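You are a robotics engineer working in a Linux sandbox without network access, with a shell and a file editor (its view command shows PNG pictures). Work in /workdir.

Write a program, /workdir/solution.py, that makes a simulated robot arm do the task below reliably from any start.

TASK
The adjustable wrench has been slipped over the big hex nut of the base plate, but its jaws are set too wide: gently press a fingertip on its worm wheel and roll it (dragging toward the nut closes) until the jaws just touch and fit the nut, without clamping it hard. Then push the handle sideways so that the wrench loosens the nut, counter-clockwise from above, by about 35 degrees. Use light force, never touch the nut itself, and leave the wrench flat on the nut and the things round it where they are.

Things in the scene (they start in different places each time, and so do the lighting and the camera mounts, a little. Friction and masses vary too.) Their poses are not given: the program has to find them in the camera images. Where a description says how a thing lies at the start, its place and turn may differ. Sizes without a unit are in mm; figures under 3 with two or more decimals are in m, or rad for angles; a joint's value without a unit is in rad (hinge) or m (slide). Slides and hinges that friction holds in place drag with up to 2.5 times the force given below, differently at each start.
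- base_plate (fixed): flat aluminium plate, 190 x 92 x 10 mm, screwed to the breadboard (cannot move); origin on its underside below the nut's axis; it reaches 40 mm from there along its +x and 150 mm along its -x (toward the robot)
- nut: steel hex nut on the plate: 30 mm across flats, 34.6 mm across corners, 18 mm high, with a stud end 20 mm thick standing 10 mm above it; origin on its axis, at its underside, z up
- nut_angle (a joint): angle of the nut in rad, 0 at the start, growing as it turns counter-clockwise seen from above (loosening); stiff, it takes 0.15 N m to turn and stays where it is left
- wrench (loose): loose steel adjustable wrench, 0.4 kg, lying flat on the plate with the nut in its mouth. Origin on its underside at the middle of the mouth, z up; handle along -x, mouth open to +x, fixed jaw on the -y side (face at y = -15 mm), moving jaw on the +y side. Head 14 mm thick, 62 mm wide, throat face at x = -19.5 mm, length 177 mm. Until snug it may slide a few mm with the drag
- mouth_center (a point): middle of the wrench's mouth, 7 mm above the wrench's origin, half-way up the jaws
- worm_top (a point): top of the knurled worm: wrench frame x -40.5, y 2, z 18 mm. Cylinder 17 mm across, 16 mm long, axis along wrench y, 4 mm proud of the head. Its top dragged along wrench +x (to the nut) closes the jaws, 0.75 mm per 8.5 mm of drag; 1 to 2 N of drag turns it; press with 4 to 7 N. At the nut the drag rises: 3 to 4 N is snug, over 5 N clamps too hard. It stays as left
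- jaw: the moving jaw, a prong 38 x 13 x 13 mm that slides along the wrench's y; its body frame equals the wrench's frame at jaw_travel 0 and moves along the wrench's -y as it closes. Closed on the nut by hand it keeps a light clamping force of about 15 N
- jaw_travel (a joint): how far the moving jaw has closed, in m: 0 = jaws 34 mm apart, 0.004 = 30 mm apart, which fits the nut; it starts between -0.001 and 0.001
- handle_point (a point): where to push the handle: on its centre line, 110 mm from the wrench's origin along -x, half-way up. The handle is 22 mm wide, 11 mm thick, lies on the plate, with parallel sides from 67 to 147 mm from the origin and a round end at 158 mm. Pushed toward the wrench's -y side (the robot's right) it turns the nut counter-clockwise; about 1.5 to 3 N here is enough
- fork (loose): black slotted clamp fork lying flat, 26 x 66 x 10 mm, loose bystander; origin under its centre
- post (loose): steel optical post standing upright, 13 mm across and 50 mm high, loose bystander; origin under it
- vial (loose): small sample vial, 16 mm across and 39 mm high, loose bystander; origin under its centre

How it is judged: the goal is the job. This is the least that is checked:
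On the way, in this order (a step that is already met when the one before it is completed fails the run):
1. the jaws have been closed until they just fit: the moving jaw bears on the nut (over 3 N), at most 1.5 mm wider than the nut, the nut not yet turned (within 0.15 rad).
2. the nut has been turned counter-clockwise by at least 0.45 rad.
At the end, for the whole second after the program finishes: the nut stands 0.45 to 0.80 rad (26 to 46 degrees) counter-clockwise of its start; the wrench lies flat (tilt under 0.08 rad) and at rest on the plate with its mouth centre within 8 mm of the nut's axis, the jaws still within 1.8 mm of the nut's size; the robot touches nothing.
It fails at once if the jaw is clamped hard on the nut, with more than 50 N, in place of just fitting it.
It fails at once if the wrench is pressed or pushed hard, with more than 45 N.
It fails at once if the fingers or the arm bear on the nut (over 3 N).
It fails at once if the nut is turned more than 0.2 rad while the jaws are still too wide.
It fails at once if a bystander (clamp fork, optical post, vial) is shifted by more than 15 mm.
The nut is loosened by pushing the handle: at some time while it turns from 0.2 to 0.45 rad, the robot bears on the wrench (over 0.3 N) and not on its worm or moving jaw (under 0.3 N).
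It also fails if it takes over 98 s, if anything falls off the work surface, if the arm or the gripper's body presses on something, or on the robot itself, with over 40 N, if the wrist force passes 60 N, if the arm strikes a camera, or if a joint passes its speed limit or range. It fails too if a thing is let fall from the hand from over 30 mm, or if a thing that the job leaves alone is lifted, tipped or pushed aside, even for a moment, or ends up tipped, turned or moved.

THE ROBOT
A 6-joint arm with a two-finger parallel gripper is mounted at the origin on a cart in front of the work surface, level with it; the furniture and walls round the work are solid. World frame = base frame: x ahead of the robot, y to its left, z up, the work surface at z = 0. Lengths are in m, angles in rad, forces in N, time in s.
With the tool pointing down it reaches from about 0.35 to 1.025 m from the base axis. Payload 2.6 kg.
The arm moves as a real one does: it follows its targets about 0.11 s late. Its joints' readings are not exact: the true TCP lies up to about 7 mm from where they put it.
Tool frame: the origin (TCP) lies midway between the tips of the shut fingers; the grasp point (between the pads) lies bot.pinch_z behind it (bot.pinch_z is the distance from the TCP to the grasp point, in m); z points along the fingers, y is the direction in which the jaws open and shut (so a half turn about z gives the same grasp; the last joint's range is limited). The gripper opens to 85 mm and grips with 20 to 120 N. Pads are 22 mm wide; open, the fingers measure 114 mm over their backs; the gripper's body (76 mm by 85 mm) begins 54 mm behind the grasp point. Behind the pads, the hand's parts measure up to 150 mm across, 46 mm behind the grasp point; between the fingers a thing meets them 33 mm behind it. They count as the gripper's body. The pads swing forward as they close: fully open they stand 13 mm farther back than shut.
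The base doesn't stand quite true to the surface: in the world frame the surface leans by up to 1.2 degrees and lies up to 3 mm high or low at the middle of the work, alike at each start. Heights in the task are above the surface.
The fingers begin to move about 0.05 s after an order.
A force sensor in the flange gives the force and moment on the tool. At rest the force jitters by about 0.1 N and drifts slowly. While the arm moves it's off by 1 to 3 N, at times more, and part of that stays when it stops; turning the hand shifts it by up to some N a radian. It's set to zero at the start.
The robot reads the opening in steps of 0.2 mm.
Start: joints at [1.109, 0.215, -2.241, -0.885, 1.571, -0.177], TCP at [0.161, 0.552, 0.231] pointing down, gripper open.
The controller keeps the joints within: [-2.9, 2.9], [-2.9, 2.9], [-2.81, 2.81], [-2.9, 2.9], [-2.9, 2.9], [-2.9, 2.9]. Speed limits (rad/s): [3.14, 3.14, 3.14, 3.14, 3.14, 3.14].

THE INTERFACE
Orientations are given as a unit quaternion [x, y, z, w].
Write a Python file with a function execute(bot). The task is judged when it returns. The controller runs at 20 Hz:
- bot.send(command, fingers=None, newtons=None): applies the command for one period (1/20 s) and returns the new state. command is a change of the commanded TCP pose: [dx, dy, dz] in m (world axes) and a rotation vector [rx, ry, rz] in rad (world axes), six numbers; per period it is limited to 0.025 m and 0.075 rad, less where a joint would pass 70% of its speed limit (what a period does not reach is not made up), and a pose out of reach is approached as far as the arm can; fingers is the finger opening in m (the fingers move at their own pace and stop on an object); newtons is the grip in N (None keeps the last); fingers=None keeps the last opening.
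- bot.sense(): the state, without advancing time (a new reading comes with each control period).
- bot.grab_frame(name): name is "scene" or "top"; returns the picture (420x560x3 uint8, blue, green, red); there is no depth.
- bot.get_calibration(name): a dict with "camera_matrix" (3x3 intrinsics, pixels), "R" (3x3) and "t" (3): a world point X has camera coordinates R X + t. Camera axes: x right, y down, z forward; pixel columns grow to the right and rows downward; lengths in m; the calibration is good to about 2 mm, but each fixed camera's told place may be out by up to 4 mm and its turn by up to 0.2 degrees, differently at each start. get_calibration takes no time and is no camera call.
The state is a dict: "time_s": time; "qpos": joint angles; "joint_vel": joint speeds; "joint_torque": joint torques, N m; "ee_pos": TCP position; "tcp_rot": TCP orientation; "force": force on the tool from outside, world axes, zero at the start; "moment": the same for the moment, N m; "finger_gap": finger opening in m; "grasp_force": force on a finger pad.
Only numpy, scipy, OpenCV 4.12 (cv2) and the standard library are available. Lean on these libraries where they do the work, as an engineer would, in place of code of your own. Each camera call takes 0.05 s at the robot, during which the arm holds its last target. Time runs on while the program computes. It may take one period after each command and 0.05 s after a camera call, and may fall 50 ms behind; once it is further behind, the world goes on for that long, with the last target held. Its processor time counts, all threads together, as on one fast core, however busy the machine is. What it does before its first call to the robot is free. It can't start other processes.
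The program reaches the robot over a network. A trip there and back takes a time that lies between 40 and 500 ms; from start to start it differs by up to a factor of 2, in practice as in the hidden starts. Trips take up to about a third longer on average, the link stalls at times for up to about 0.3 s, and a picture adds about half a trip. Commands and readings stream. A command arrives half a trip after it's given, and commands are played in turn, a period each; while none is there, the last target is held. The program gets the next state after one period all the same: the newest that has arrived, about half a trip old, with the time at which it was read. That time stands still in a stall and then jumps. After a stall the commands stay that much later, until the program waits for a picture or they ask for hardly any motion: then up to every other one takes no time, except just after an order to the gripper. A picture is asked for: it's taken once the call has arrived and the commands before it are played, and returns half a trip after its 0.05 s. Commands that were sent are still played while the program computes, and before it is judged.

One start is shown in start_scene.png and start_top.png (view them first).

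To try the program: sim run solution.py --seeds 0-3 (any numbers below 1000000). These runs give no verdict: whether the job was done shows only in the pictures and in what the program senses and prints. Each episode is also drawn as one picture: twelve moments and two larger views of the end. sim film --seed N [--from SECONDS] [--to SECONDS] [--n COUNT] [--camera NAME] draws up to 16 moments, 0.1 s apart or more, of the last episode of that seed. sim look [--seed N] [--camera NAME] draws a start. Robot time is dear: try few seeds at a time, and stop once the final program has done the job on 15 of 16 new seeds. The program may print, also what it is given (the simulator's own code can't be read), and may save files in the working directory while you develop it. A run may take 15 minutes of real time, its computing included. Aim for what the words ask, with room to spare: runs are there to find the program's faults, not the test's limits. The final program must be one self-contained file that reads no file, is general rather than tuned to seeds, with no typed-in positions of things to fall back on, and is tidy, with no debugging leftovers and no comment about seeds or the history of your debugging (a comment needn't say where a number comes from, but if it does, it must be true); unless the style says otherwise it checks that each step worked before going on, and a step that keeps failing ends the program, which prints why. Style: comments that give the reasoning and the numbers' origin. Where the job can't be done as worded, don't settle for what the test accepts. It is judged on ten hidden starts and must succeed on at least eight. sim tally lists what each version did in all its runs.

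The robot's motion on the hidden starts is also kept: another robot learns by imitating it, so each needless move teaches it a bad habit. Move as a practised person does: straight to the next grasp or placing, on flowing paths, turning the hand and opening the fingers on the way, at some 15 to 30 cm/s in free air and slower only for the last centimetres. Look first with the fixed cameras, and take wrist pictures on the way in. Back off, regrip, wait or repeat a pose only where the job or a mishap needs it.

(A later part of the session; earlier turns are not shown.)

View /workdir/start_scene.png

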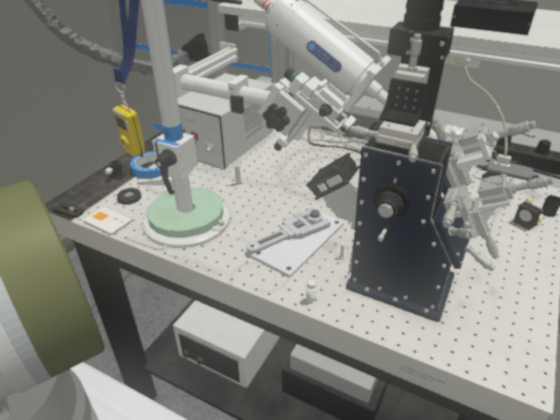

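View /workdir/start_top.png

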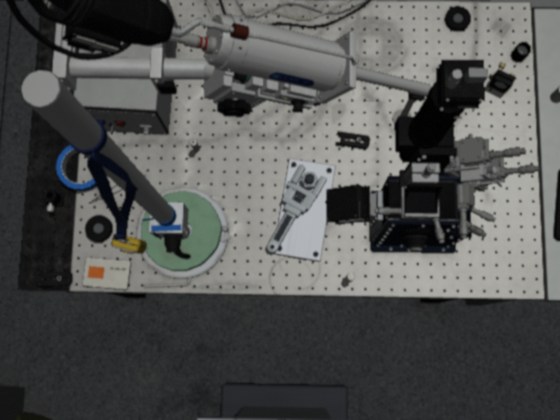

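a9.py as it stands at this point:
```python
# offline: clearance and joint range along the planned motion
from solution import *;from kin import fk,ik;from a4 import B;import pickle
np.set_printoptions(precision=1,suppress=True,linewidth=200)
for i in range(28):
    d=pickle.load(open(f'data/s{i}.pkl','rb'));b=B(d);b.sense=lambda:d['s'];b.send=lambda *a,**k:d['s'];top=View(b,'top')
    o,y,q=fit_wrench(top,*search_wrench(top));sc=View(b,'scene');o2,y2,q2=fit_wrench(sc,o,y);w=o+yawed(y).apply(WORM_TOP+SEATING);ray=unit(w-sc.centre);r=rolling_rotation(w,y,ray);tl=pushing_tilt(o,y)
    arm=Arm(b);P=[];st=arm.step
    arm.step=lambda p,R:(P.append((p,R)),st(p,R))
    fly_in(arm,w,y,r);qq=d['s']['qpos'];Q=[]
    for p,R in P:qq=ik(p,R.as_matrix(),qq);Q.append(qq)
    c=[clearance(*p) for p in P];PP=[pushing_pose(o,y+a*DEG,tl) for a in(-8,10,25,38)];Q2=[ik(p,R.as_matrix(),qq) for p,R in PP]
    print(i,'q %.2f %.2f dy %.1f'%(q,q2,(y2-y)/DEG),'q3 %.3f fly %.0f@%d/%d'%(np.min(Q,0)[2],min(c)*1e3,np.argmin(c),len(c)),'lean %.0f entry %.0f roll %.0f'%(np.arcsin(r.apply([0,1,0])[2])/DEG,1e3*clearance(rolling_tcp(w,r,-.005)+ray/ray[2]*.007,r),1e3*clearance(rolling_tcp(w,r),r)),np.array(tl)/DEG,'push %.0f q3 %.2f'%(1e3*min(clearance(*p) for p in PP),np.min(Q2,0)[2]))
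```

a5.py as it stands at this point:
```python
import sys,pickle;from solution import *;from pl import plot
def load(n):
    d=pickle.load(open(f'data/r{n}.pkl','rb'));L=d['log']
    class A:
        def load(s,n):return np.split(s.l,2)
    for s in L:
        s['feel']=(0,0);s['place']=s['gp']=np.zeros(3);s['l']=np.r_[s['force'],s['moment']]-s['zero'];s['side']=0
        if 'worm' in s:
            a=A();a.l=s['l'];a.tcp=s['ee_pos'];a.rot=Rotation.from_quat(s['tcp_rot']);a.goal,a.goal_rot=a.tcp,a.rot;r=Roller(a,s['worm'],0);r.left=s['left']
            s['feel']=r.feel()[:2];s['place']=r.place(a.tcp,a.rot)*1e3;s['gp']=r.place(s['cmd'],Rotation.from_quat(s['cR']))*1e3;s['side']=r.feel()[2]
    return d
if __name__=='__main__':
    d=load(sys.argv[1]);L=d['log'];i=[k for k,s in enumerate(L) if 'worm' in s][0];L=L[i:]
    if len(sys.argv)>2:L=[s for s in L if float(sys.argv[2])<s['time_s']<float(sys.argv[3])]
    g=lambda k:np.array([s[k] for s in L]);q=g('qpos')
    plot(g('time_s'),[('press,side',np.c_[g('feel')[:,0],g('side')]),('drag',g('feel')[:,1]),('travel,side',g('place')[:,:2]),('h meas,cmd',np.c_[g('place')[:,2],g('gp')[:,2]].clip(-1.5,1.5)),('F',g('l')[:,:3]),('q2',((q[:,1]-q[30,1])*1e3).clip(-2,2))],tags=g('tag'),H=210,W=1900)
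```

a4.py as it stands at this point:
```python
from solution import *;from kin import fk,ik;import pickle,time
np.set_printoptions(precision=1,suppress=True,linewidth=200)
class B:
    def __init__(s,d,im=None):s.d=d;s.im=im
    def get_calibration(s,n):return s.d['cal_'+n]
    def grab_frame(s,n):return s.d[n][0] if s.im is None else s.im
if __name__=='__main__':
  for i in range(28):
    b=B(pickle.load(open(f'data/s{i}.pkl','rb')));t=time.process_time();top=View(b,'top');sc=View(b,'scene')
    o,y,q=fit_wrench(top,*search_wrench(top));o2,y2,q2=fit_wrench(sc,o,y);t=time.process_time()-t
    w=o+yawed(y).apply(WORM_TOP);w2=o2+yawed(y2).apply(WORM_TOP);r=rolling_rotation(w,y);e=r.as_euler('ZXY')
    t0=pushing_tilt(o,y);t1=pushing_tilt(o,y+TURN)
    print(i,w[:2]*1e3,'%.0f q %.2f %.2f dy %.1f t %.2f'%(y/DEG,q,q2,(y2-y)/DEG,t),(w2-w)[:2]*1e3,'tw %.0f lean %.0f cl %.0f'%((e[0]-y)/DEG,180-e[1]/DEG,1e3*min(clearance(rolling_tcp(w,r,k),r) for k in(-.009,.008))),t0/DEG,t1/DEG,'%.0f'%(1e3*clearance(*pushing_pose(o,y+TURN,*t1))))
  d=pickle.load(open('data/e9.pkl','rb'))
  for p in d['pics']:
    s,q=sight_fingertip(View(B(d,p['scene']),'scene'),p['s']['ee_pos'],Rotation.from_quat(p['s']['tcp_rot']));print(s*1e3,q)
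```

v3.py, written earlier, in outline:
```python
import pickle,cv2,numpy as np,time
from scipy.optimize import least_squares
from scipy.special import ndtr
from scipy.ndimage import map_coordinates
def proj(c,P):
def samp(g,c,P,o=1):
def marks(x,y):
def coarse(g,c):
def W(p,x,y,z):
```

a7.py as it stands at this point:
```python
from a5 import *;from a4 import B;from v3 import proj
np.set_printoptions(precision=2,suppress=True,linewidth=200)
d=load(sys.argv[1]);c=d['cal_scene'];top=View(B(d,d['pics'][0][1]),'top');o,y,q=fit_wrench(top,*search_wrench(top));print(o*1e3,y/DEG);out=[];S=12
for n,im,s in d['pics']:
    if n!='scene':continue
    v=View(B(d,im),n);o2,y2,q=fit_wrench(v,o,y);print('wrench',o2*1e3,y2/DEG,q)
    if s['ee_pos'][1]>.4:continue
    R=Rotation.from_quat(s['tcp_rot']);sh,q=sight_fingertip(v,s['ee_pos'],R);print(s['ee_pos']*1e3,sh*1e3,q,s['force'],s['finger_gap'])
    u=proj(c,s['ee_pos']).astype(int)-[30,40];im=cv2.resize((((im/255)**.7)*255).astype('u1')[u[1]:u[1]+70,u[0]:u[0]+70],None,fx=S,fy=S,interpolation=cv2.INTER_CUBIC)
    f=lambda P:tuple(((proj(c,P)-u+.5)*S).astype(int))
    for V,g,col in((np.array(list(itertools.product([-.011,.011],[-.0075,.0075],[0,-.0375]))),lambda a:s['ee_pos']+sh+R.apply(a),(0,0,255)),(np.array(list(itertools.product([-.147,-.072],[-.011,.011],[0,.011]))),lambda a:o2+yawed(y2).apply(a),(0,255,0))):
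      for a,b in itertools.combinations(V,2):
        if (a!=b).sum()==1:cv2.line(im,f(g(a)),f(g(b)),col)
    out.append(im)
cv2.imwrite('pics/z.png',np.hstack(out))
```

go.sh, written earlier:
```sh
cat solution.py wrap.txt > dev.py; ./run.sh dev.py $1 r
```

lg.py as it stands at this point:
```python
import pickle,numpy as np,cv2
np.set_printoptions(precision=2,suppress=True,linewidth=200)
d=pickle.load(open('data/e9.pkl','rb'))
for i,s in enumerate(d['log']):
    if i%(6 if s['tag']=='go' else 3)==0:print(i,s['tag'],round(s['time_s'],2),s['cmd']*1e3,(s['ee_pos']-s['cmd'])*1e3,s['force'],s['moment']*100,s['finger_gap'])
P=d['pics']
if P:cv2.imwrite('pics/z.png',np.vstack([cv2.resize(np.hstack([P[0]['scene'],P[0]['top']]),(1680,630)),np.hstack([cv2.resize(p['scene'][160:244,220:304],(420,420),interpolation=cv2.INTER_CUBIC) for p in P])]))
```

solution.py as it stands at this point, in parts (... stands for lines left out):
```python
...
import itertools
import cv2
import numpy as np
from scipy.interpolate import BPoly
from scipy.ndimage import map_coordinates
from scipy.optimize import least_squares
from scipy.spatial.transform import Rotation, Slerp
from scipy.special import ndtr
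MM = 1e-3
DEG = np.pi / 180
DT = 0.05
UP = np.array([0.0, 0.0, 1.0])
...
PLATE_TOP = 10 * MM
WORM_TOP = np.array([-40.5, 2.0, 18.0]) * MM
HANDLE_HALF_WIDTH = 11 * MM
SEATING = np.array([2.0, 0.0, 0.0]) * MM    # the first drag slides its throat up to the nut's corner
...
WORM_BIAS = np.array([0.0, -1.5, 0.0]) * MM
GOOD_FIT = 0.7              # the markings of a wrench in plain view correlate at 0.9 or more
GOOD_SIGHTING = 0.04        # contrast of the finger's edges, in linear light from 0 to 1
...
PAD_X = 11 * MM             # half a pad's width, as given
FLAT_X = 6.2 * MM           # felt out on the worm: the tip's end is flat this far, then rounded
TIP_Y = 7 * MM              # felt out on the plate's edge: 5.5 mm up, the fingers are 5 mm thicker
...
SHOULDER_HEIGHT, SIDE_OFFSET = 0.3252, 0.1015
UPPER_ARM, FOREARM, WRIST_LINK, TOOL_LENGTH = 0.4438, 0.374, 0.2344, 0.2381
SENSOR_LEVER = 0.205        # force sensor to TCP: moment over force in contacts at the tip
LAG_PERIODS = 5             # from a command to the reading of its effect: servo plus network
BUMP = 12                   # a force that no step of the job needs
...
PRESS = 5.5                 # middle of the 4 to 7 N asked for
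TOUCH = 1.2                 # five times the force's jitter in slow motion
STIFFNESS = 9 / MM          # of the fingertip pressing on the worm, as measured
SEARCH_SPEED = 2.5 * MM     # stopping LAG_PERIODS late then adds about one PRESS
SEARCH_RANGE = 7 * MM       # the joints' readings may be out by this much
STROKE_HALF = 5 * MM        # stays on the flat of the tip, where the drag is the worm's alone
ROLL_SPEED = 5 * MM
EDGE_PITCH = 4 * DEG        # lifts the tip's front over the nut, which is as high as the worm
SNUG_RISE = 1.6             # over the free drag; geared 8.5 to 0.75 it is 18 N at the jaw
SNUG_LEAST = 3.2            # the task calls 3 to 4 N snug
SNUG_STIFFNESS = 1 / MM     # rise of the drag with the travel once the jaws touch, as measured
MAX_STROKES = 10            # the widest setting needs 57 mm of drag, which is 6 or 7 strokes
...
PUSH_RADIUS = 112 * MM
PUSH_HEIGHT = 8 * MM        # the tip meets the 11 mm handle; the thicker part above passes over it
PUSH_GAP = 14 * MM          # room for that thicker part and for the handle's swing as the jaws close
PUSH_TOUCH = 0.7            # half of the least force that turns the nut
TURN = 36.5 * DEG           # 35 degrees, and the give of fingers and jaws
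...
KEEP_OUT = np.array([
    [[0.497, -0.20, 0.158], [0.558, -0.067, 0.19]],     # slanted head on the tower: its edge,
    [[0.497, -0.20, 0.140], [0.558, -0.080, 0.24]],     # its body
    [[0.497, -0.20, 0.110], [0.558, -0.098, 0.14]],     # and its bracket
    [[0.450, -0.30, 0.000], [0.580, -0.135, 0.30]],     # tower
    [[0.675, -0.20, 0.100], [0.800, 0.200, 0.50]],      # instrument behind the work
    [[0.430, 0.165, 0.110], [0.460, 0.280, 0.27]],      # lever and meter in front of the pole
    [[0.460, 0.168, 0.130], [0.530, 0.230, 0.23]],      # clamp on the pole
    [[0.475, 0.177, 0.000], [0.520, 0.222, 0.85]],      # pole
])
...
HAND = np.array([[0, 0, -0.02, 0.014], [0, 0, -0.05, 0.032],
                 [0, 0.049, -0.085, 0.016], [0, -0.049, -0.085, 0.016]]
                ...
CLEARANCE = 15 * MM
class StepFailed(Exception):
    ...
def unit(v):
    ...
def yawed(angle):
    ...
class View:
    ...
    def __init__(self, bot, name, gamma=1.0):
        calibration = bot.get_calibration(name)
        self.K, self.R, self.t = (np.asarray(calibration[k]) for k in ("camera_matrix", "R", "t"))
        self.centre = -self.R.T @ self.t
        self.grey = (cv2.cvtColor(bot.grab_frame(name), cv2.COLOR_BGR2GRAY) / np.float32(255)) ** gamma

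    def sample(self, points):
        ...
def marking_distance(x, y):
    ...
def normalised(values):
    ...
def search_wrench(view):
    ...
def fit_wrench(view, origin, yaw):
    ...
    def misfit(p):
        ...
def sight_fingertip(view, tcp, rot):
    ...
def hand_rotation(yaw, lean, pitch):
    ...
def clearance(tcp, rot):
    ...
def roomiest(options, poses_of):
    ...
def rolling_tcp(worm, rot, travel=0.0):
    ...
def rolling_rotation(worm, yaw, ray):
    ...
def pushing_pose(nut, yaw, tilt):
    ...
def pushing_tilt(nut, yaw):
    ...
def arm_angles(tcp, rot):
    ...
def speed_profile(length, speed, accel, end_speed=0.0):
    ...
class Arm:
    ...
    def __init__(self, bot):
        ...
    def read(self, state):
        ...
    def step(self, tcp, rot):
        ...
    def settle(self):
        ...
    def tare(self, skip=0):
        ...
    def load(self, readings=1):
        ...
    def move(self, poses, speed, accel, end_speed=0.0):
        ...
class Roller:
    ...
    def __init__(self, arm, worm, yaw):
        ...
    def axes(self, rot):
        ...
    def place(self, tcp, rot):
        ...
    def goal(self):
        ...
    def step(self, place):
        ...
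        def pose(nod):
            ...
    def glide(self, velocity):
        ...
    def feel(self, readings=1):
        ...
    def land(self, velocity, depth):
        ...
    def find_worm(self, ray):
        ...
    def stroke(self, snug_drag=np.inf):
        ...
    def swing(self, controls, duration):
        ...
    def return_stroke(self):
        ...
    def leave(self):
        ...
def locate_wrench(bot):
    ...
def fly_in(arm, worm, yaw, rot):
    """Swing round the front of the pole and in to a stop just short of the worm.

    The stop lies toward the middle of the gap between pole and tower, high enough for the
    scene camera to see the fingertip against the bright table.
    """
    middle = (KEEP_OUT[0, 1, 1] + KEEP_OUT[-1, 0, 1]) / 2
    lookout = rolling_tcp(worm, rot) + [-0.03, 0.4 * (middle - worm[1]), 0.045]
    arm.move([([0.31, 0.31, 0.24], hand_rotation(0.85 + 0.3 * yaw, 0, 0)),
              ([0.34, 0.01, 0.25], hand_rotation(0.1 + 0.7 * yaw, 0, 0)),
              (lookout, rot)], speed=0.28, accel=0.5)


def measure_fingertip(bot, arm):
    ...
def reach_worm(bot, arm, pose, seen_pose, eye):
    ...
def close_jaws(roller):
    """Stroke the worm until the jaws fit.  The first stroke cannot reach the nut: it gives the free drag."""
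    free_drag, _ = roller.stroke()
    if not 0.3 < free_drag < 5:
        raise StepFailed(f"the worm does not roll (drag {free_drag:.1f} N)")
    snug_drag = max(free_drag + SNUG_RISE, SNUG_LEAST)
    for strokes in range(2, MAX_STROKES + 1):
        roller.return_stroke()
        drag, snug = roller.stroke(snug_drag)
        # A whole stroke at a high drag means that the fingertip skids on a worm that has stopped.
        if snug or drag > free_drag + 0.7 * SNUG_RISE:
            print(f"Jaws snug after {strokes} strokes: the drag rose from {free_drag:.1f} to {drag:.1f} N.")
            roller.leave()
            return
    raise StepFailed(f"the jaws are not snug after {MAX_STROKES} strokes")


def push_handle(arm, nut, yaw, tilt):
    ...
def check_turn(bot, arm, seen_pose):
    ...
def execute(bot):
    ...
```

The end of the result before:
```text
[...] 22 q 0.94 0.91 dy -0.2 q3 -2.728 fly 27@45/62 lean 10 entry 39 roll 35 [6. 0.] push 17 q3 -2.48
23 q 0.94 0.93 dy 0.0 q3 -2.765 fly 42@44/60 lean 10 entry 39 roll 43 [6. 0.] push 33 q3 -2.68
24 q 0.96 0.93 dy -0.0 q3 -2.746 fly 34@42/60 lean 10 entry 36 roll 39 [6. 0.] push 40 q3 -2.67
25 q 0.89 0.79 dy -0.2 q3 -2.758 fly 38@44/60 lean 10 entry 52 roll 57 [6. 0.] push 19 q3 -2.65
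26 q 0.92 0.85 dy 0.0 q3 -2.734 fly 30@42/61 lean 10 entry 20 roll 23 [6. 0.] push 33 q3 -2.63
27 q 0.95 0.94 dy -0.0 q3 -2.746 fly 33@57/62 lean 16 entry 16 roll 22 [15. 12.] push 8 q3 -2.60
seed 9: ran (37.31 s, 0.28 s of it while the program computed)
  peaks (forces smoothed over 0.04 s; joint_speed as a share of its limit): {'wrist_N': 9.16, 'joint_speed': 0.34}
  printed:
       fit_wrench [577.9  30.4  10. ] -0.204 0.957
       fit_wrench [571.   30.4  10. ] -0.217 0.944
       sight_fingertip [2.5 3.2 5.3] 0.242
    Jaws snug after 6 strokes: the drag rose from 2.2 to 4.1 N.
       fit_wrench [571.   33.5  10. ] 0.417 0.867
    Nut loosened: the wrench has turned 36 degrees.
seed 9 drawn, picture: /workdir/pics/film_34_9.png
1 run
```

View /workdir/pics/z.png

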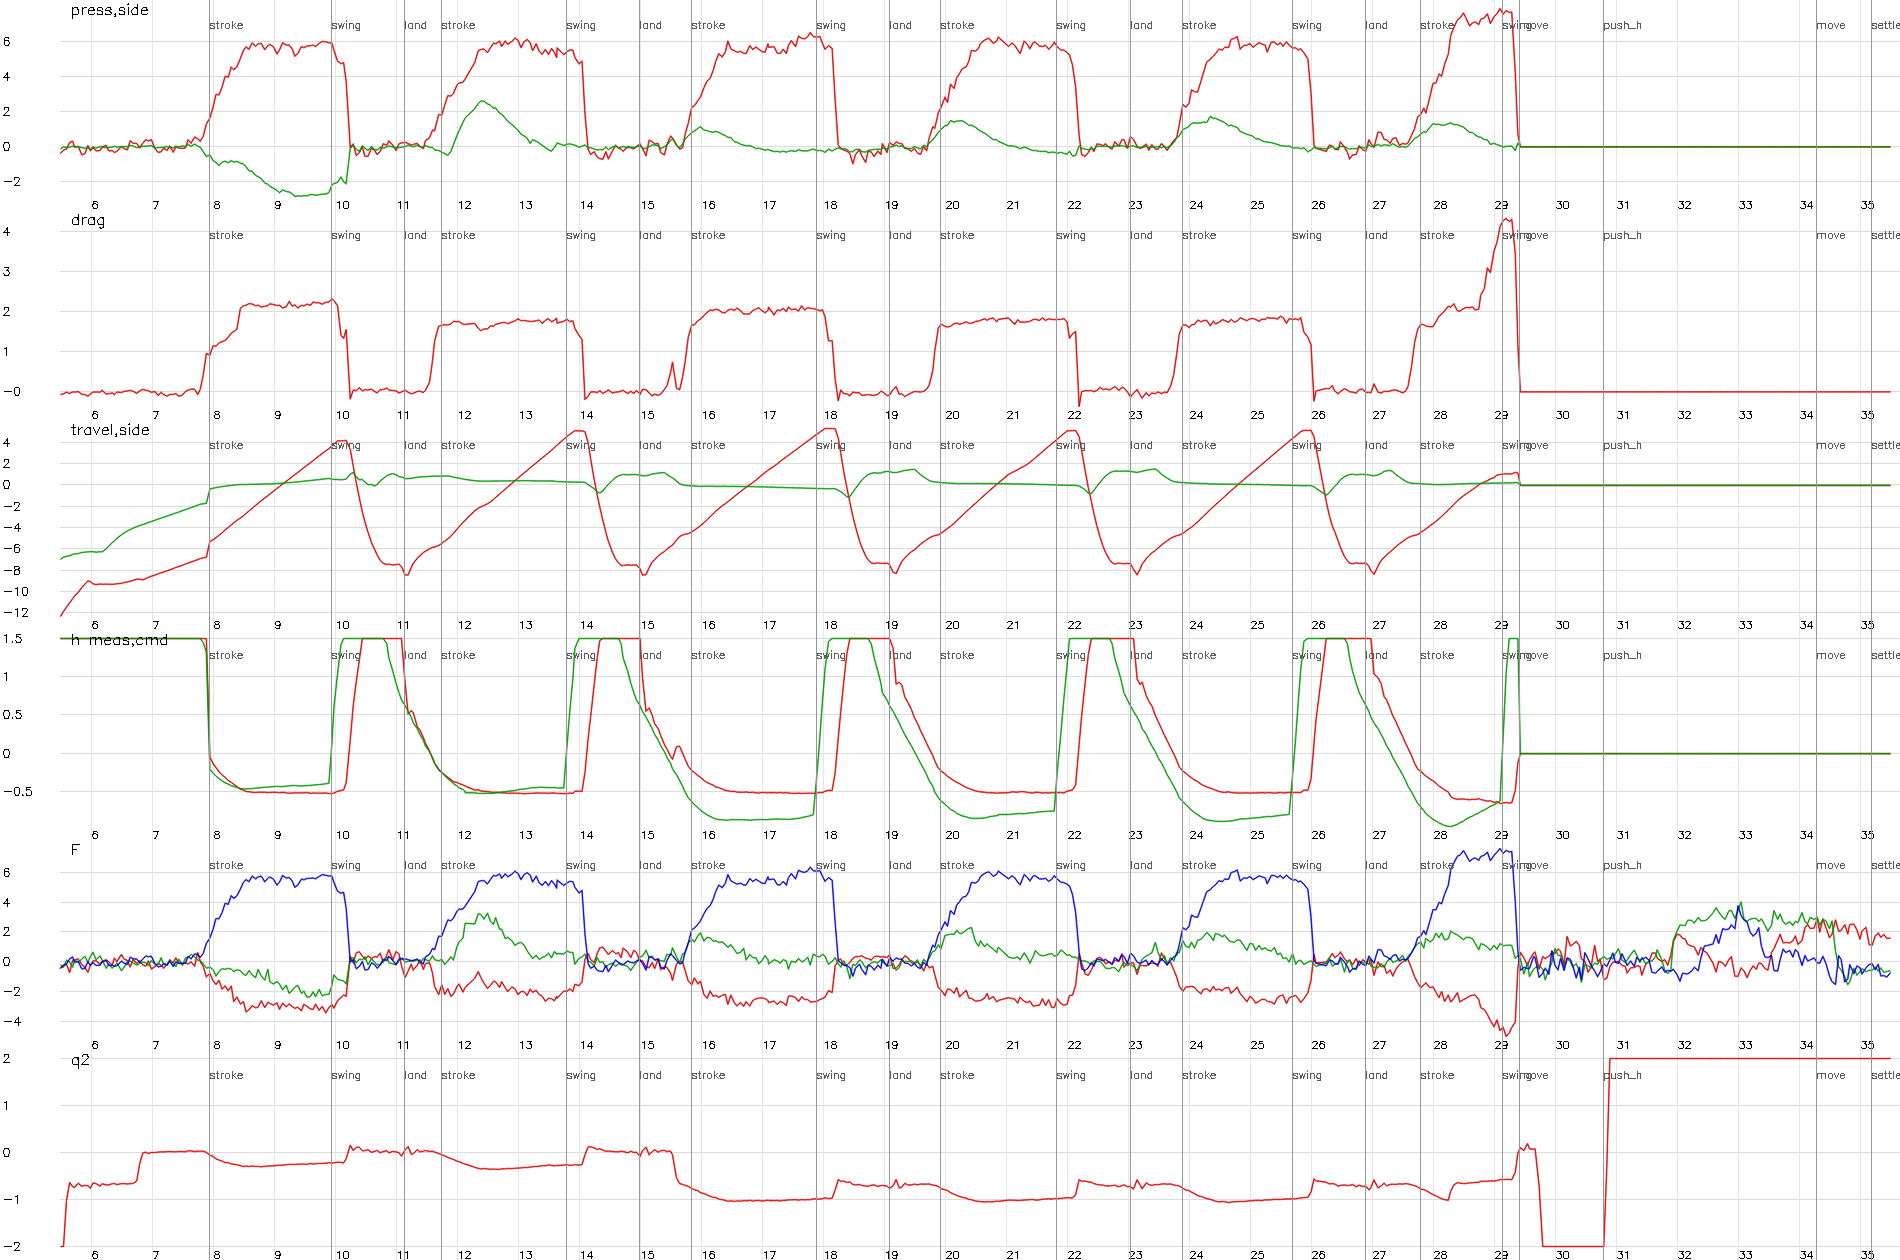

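```bash
cd /workdir; python3 - <<'E'
s=open('solution.py').read()
def rep(a,b):
    global s
    assert a in s,a
    s=s.replace(a,b)
rep("/ np.float32(255))","/ 255)")
rep("[0.34, 0.01, 0.25]","[0.34, -0.03, 0.27]")
rep("""    snug_drag = max(free_drag + SNUG_RISE, SNUG_LEAST)
""","")
rep("roller.stroke(snug_drag)","roller.stroke(max(free_drag + SNUG_RISE, SNUG_LEAST))")
rep("""            roller.leave()
            return
""","""            roller.leave()
            return
        free_drag = min(free_drag, drag)
""")
open('solution.py','w').write(s)
E
python3 a9.py; for s in 8 11 22 27; do sh go.sh $s; done
cat > a11.py <<'E'
from a5 import *
out=[]
for n in sys.argv[1:]:
    L=load(n)['log'];g=lambda k:np.array([s[k] for s in L]);w=np.array(['worm' in s for s in L]);l=g('l')
    Y=np.where(w[:,None],np.c_[g('feel')[:,1],g('side'),g('feel')[:,0]],l[:,:3])
    plot(g('time_s'),[(n,np.c_[Y,g('place')[:,0].clip(-8,8)/4])],tags=g('tag'),H=1300//max(4,len(sys.argv)-1),W=1900);out.append(cv2.imread('pics/z.png'))
    print(n,'peak drag %.2f press %.1f'%(g('feel')[:,1].max(),g('feel')[:,0].max()),'q3 %.3f'%g('qpos')[:,2].min(),'clear %.0f'%(1e3*min(clearance(s['ee_pos'],Rotation.from_quat(s['tcp_rot'])) for s in L)),'worm z',[round(s['worm'][2]*1e3,1) for s in L if 'worm' in s][::w.sum()-1])
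cv2.imwrite('pics/z.png',np.vstack(out))
E
python3 a11.py 8 11 22 27
```

View /workdir/pics/z.png

```text
0 q 0.95 0.94 dy -1.5 q3 -2.727 fly 24@56/65 lean 10 entry 17 roll 27 [ 15. -16.] push 15 q3 -2.40
1 q 0.95 0.94 dy -1.2 q3 -2.735 fly 27@56/64 lean 14 entry 18 roll 23 [ 15. -16.] push 11 q3 -2.45
2 q 0.95 0.94 dy -1.2 q3 -2.745 fly 44@61/62 lean 10 entry 51 roll 46 [3. 0.] push 20 q3 -2.60
3 q 0.95 0.95 dy -1.3 q3 -2.707 fly 22@57/66 lean 10 entry 15 roll 27 [15. -4.] push 13 q3 -2.42
4 q 0.97 0.94 dy -0.9 q3 -2.718 fly 35@43/63 lean 10 entry 47 roll 53 [6. 0.] push 24 q3 -2.54
5 q 0.96 0.95 dy -1.1 q3 -2.714 fly 34@56/65 lean 10 entry 32 roll 43 [9. 0.] push 13 q3 -2.46
6 q 0.97 0.95 dy -1.4 q3 -2.701 fly 34@56/64 lean 22 entry 16 roll 22 [15. 12.] push 12 q3 -2.55
7 q 0.95 0.93 dy -1.6 q3 -2.732 fly 43@44/63 lean 10 entry 53 roll 49 [6. 0.] push 21 q3 -2.54
8 q 0.98 0.95 dy -1.3 q3 -2.689 fly 33@43/64 lean 24 entry 16 roll 21 [9. 4.] push 15 q3 -2.57
9 q 0.97 0.96 dy -1.2 q3 -2.739 fly 44@44/62 lean 10 entry 55 roll 54 [6. 0.] push 19 q3 -2.60
10 q 0.93 0.94 dy -1.1 q3 -2.708 fly 33@57/65 lean 20 entry 16 roll 20 [15.  8.] push 12 q3 -2.53
11 q 0.95 0.93 dy -1.5 q3 -2.746 fly 29@62/63 lean 24 entry 14 roll 19 [12.  8.] push 16 q3 -2.62
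12 q 0.96 0.95 dy -1.3 q3 -2.719 fly 35@43/63 lean 10 entry 49 roll 54 [6. 0.] push 22 q3 -2.57
13 q 0.91 0.95 dy -1.3 q3 -2.741 fly 40@55/63 lean 10 entry 39 roll 46 [6. 0.] push 13 q3 -2.58
14 q 0.93 0.92 dy -1.1 q3 -2.749 fly 48@61/62 lean 10 entry 57 roll 53 [6. 0.] push 15 q3 -2.58
15 q 0.98 0.95 dy -1.7 q3 -2.719 fly 26@56/65 lean 14 entry 15 roll 21 [ 15. -16.] push 12 q3 -2.40
16 q 0.97 0.95 dy -1.5 q3 -2.709 fly 28@57/65 lean 10 entry 16 roll 20 [6. 0.] push 15 q3 -2.51
17 q 0.96 0.96 dy -1.2 q3 -2.728 fly 38@44/63 lean 10 entry 49 roll 46 [3. 0.] push 15 q3 -2.55
18 q 0.97 0.95 dy -1.4 q3 -2.701 fly 31@42/65 lean 18 entry 15 roll 18 [12.  0.] push 13 q3 -2.47
19 q 0.96 0.93 dy -1.1 q3 -2.706 fly 29@43/65 lean 10 entry 51 roll 38 [6. 0.] push 23 q3 -2.47
20 q 0.94 0.92 dy -1.7 q3 -2.717 fly 34@44/64 lean 10 entry 59 roll 59 [6. 0.] push 14 q3 -2.50
21 q 0.95 0.92 dy -1.4 q3 -2.701 fly 28@43/65 lean 10 entry 42 roll 30 [6. 0.] push 42 q3 -2.47
22 q 0.97 0.92 dy -1.1 q3 -2.727 fly 34@62/63 lean 10 entry 39 roll 36 [6. 0.] push 18 q3 -2.49
23 q 0.96 0.95 dy -1.0 q3 -2.762 fly 55@59/61 lean 10 entry 39 roll 43 [6. 0.] push 33 q3 -2.68
24 q 0.96 0.95 dy -1.4 q3 -2.743 fly 47@43/62 lean 10 entry 36 roll 39 [6. 0.] push 40 q3 -2.67
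25 q 0.95 0.94 dy -1.9 q3 -2.755 fly 51@60/61 lean 10 entry 51 roll 58 [6. 0.] push 19 q3 -2.65
26 q 0.96 0.95 dy -1.0 q3 -2.729 fly 41@62/63 lean 10 entry 20 roll 22 [6. 0.] push 33 q3 -2.63
27 q 0.96 0.95 dy -1.3 q3 -2.744 fly 30@56/63 lean 16 entry 17 roll 23 [ 15. -16.] push 8 q3 -2.50
seed 8: ran (17.61 s, 0.2 s of it while the program computed)
  peaks (forces smoothed over 0.04 s; joint_speed as a share of its limit): {'wrist_N': 8.15, 'joint_speed': 0.29}
  printed:
       fit_wrench [589.5 -62.1  10. ] -0.706 0.976
       fit_wrench [592.9 -61.9  10. ] -0.728 0.946
       sight_fingertip [4.5 5.6 9.1] 0.228
    Stopped: the fingertip did not stay on the worm.
seed 8 drawn, picture: /workdir/pics/film_35_8.png
1 run
seed 11: ran (32.69 s, 0.23 s of it while the program computed)
  peaks (forces smoothed over 0.04 s; joint_speed as a share of its limit): {'wrist_N': 7.25, 'joint_speed': 0.39}
  printed:
       fit_wrench [575.9 -48.1  10. ] -0.303 0.953
       fit_wrench [574.9 -50.7  10. ] -0.329 0.931
       sight_fingertip [2.4 2.3 4.2] 0.234
    Jaws snug after 4 strokes: the drag rose from 1.9 to 3.5 N.
       fit_wrench [577.6 -47.4  10. ] 0.361 0.927
    Nut loosened: the wrench has turned 40 degrees.
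seed 11 drawn, picture: /workdir/pics/film_36_11.png
1 run
seed 22: ran (20.43 s, 0.19 s of it while the program computed)
  peaks (forces smoothed over 0.04 s; joint_speed as a share of its limit): {'wrist_N': 9.15, 'joint_speed': 0.36}
  printed:
       fit_wrench [618.   76.3  10. ] 0.215 0.971
       fit_wrench [610.5  73.2  10. ] 0.196 0.924
       sight_fingertip [2.9 1.1 4.6] 0.127
    Jaws snug after 2 strokes: the drag rose from 2.0 to 4.0 N.
    Stopped: the fingers did not meet the handle.
seed 22 drawn, picture: /workdir/pics/film_37_22.png
1 run
seed 27: ran (37.5 s, 0.23 s of it while the program computed)
  peaks (forces smoothed over 0.04 s; joint_speed as a share of its limit): {'wrist_N': 8.37, 'joint_speed': 0.41}
  printed:
       fit_wrench [580.9 -21.5  10. ] -0.119 0.960
       fit_wrench [575.  -20.9  10. ] -0.141 0.948
       sight_fingertip [2.7 2.8 4.9] 0.253
    Jaws snug after 5 strokes: the drag rose from 1.7 to 3.3 N.
       fit_wrench [576.7 -16.2  10. ] 0.529 0.949
    Nut loosened: the wrench has turned 38 degrees.
seed 27 drawn, picture: /workdir/pics/film_38_27.png
1 run
8 peak drag 2.26 press 7.2 q3 -2.686 clear -6 worm z [np.float64(23.5), np.float64(23.7)]
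11 peak drag 3.63 press 6.7 q3 -2.744 clear 11 worm z [np.float64(25.1), np.float64(24.1)]
22 peak drag 4.33 press 8.6 q3 -2.725 clear 19 worm z [np.float64(22.1), np.float64(22.6)]
27 peak drag 3.84 press 7.1 q3 -2.742 clear 8 worm z [np.float64(23.4), np.float64(23.9)]
```

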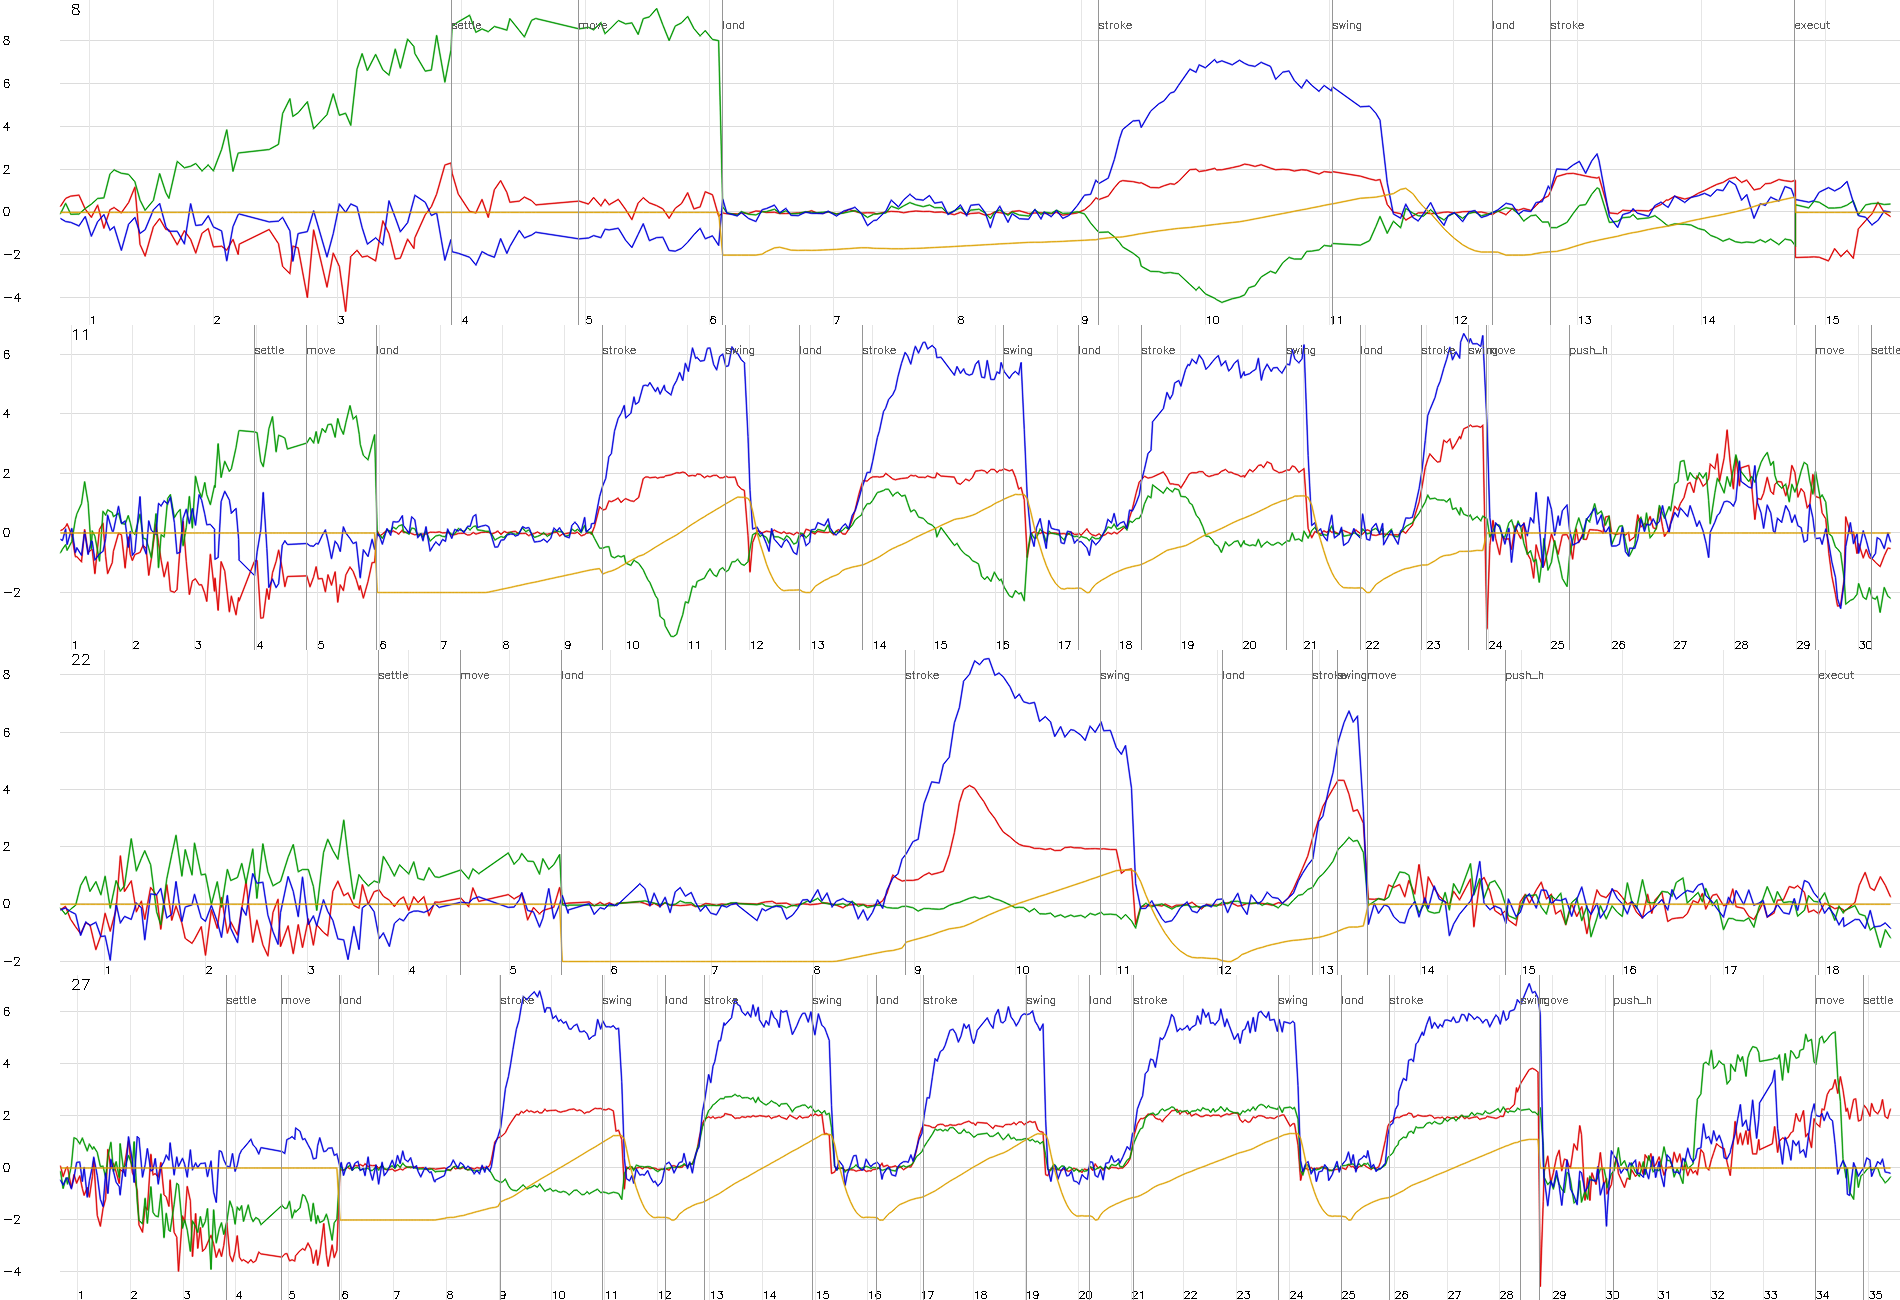

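```bash
cd /workdir; cat > a7.py <<'E'
from a5 import *;from a4 import B;from v3 import proj
np.set_printoptions(precision=2,suppress=True,linewidth=200)
O=[]
for sd in sys.argv[1:]:
  d=load(sd);c=d['cal_scene'];top=View(B(d,d['pics'][0][1]),'top');o,y,q=fit_wrench(top,*search_wrench(top));out=[]
  P=[p for p in d['pics'] if p[0]=='scene']
  for (n,im,s),S,N in((P[1],12,40),(P[-1],4,120)):
    v=View(B(d,im),n,2.2)
    R=Rotation.from_quat(s['tcp_rot']);sh,q=sight_fingertip(v,s['ee_pos'],R);print(sd,s['time_s'],s['ee_pos']*1e3,sh*1e3,q,s['joint_vel']*1e3)
    u=proj(c,s['ee_pos']).astype(int)-[N//2+2,N//2+10];im=cv2.resize(im[u[1]:u[1]+N,u[0]:u[0]+N],None,fx=S,fy=S,interpolation=cv2.INTER_CUBIC)
    f=lambda P:tuple(((proj(c,P)-u+.5)*S).astype(int))
    if S==12:
      for a,b in itertools.combinations(np.array(list(itertools.product([-.011,.011],[-.007,.007],[0,-.0375]))),2):
        if (a!=b).sum()==1:cv2.line(im,f(s['ee_pos']+sh+R.apply(a)),f(s['ee_pos']+sh+R.apply(b)),(0,0,255))
    out.append(im)
  O.append(np.vstack(out))
cv2.imwrite('pics/z2.png',np.hstack(O))
E
python3 a7.py 8 11 22 27; python3 a5.py 8
```

View /workdir/pics/z2.png

View /workdir/pics/z.png

```text
8 4.9167 [528.2   -2.53  80.52] [4.52 5.65 9.08] 0.22778223317311572 [ 1.89  4.72 -0.42 -0.85 -3.27  1.84]
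8 15.9583 [561.03 -46.04  37.88] [-9.98  4.66 -9.26] 0.11191239832407192 [ 12.9  -20.61  14.22  18.34   0.64   5.97]
11 4.7667 [508.71  -3.26  80.59] [2.36 2.27 4.16] 0.23441739299077127 [ 1.13  1.46 -1.44 -2.39 -0.38  0.88]
11 31.0583 [451.31 -48.02  38.4 ] [ 2.77 -1.26  2.03] 0.16506293772409072 [ 3.74 -1.09 -2.17  3.63  0.27  0.96]
22 4.4917 [552.28  58.96  78.84] [2.93 1.11 4.6 ] 0.1269766008429713 [ 2.72 -0.83 -0.22 -1.96 -0.92  0.08]
22 18.8333 [500.14  38.78  26.31] [-10.62  15.49  -1.06] 0.04231864225496034 [  0.78 -58.59  -8.57  34.42  -4.69   1.  ]
27 4.7917 [512.97   8.07  79.51] [2.74 2.76 4.89] 0.2526137946495722 [-1.5  -3.13  1.68 -0.42 -0.18  2.7 ]
27 35.8917 [450.95 -38.51  39.17] [ 13.37 -13.22   5.73] 0.11595093476495724 [ 1.12  2.99 -1.48  0.41  0.78 -0.03]
```

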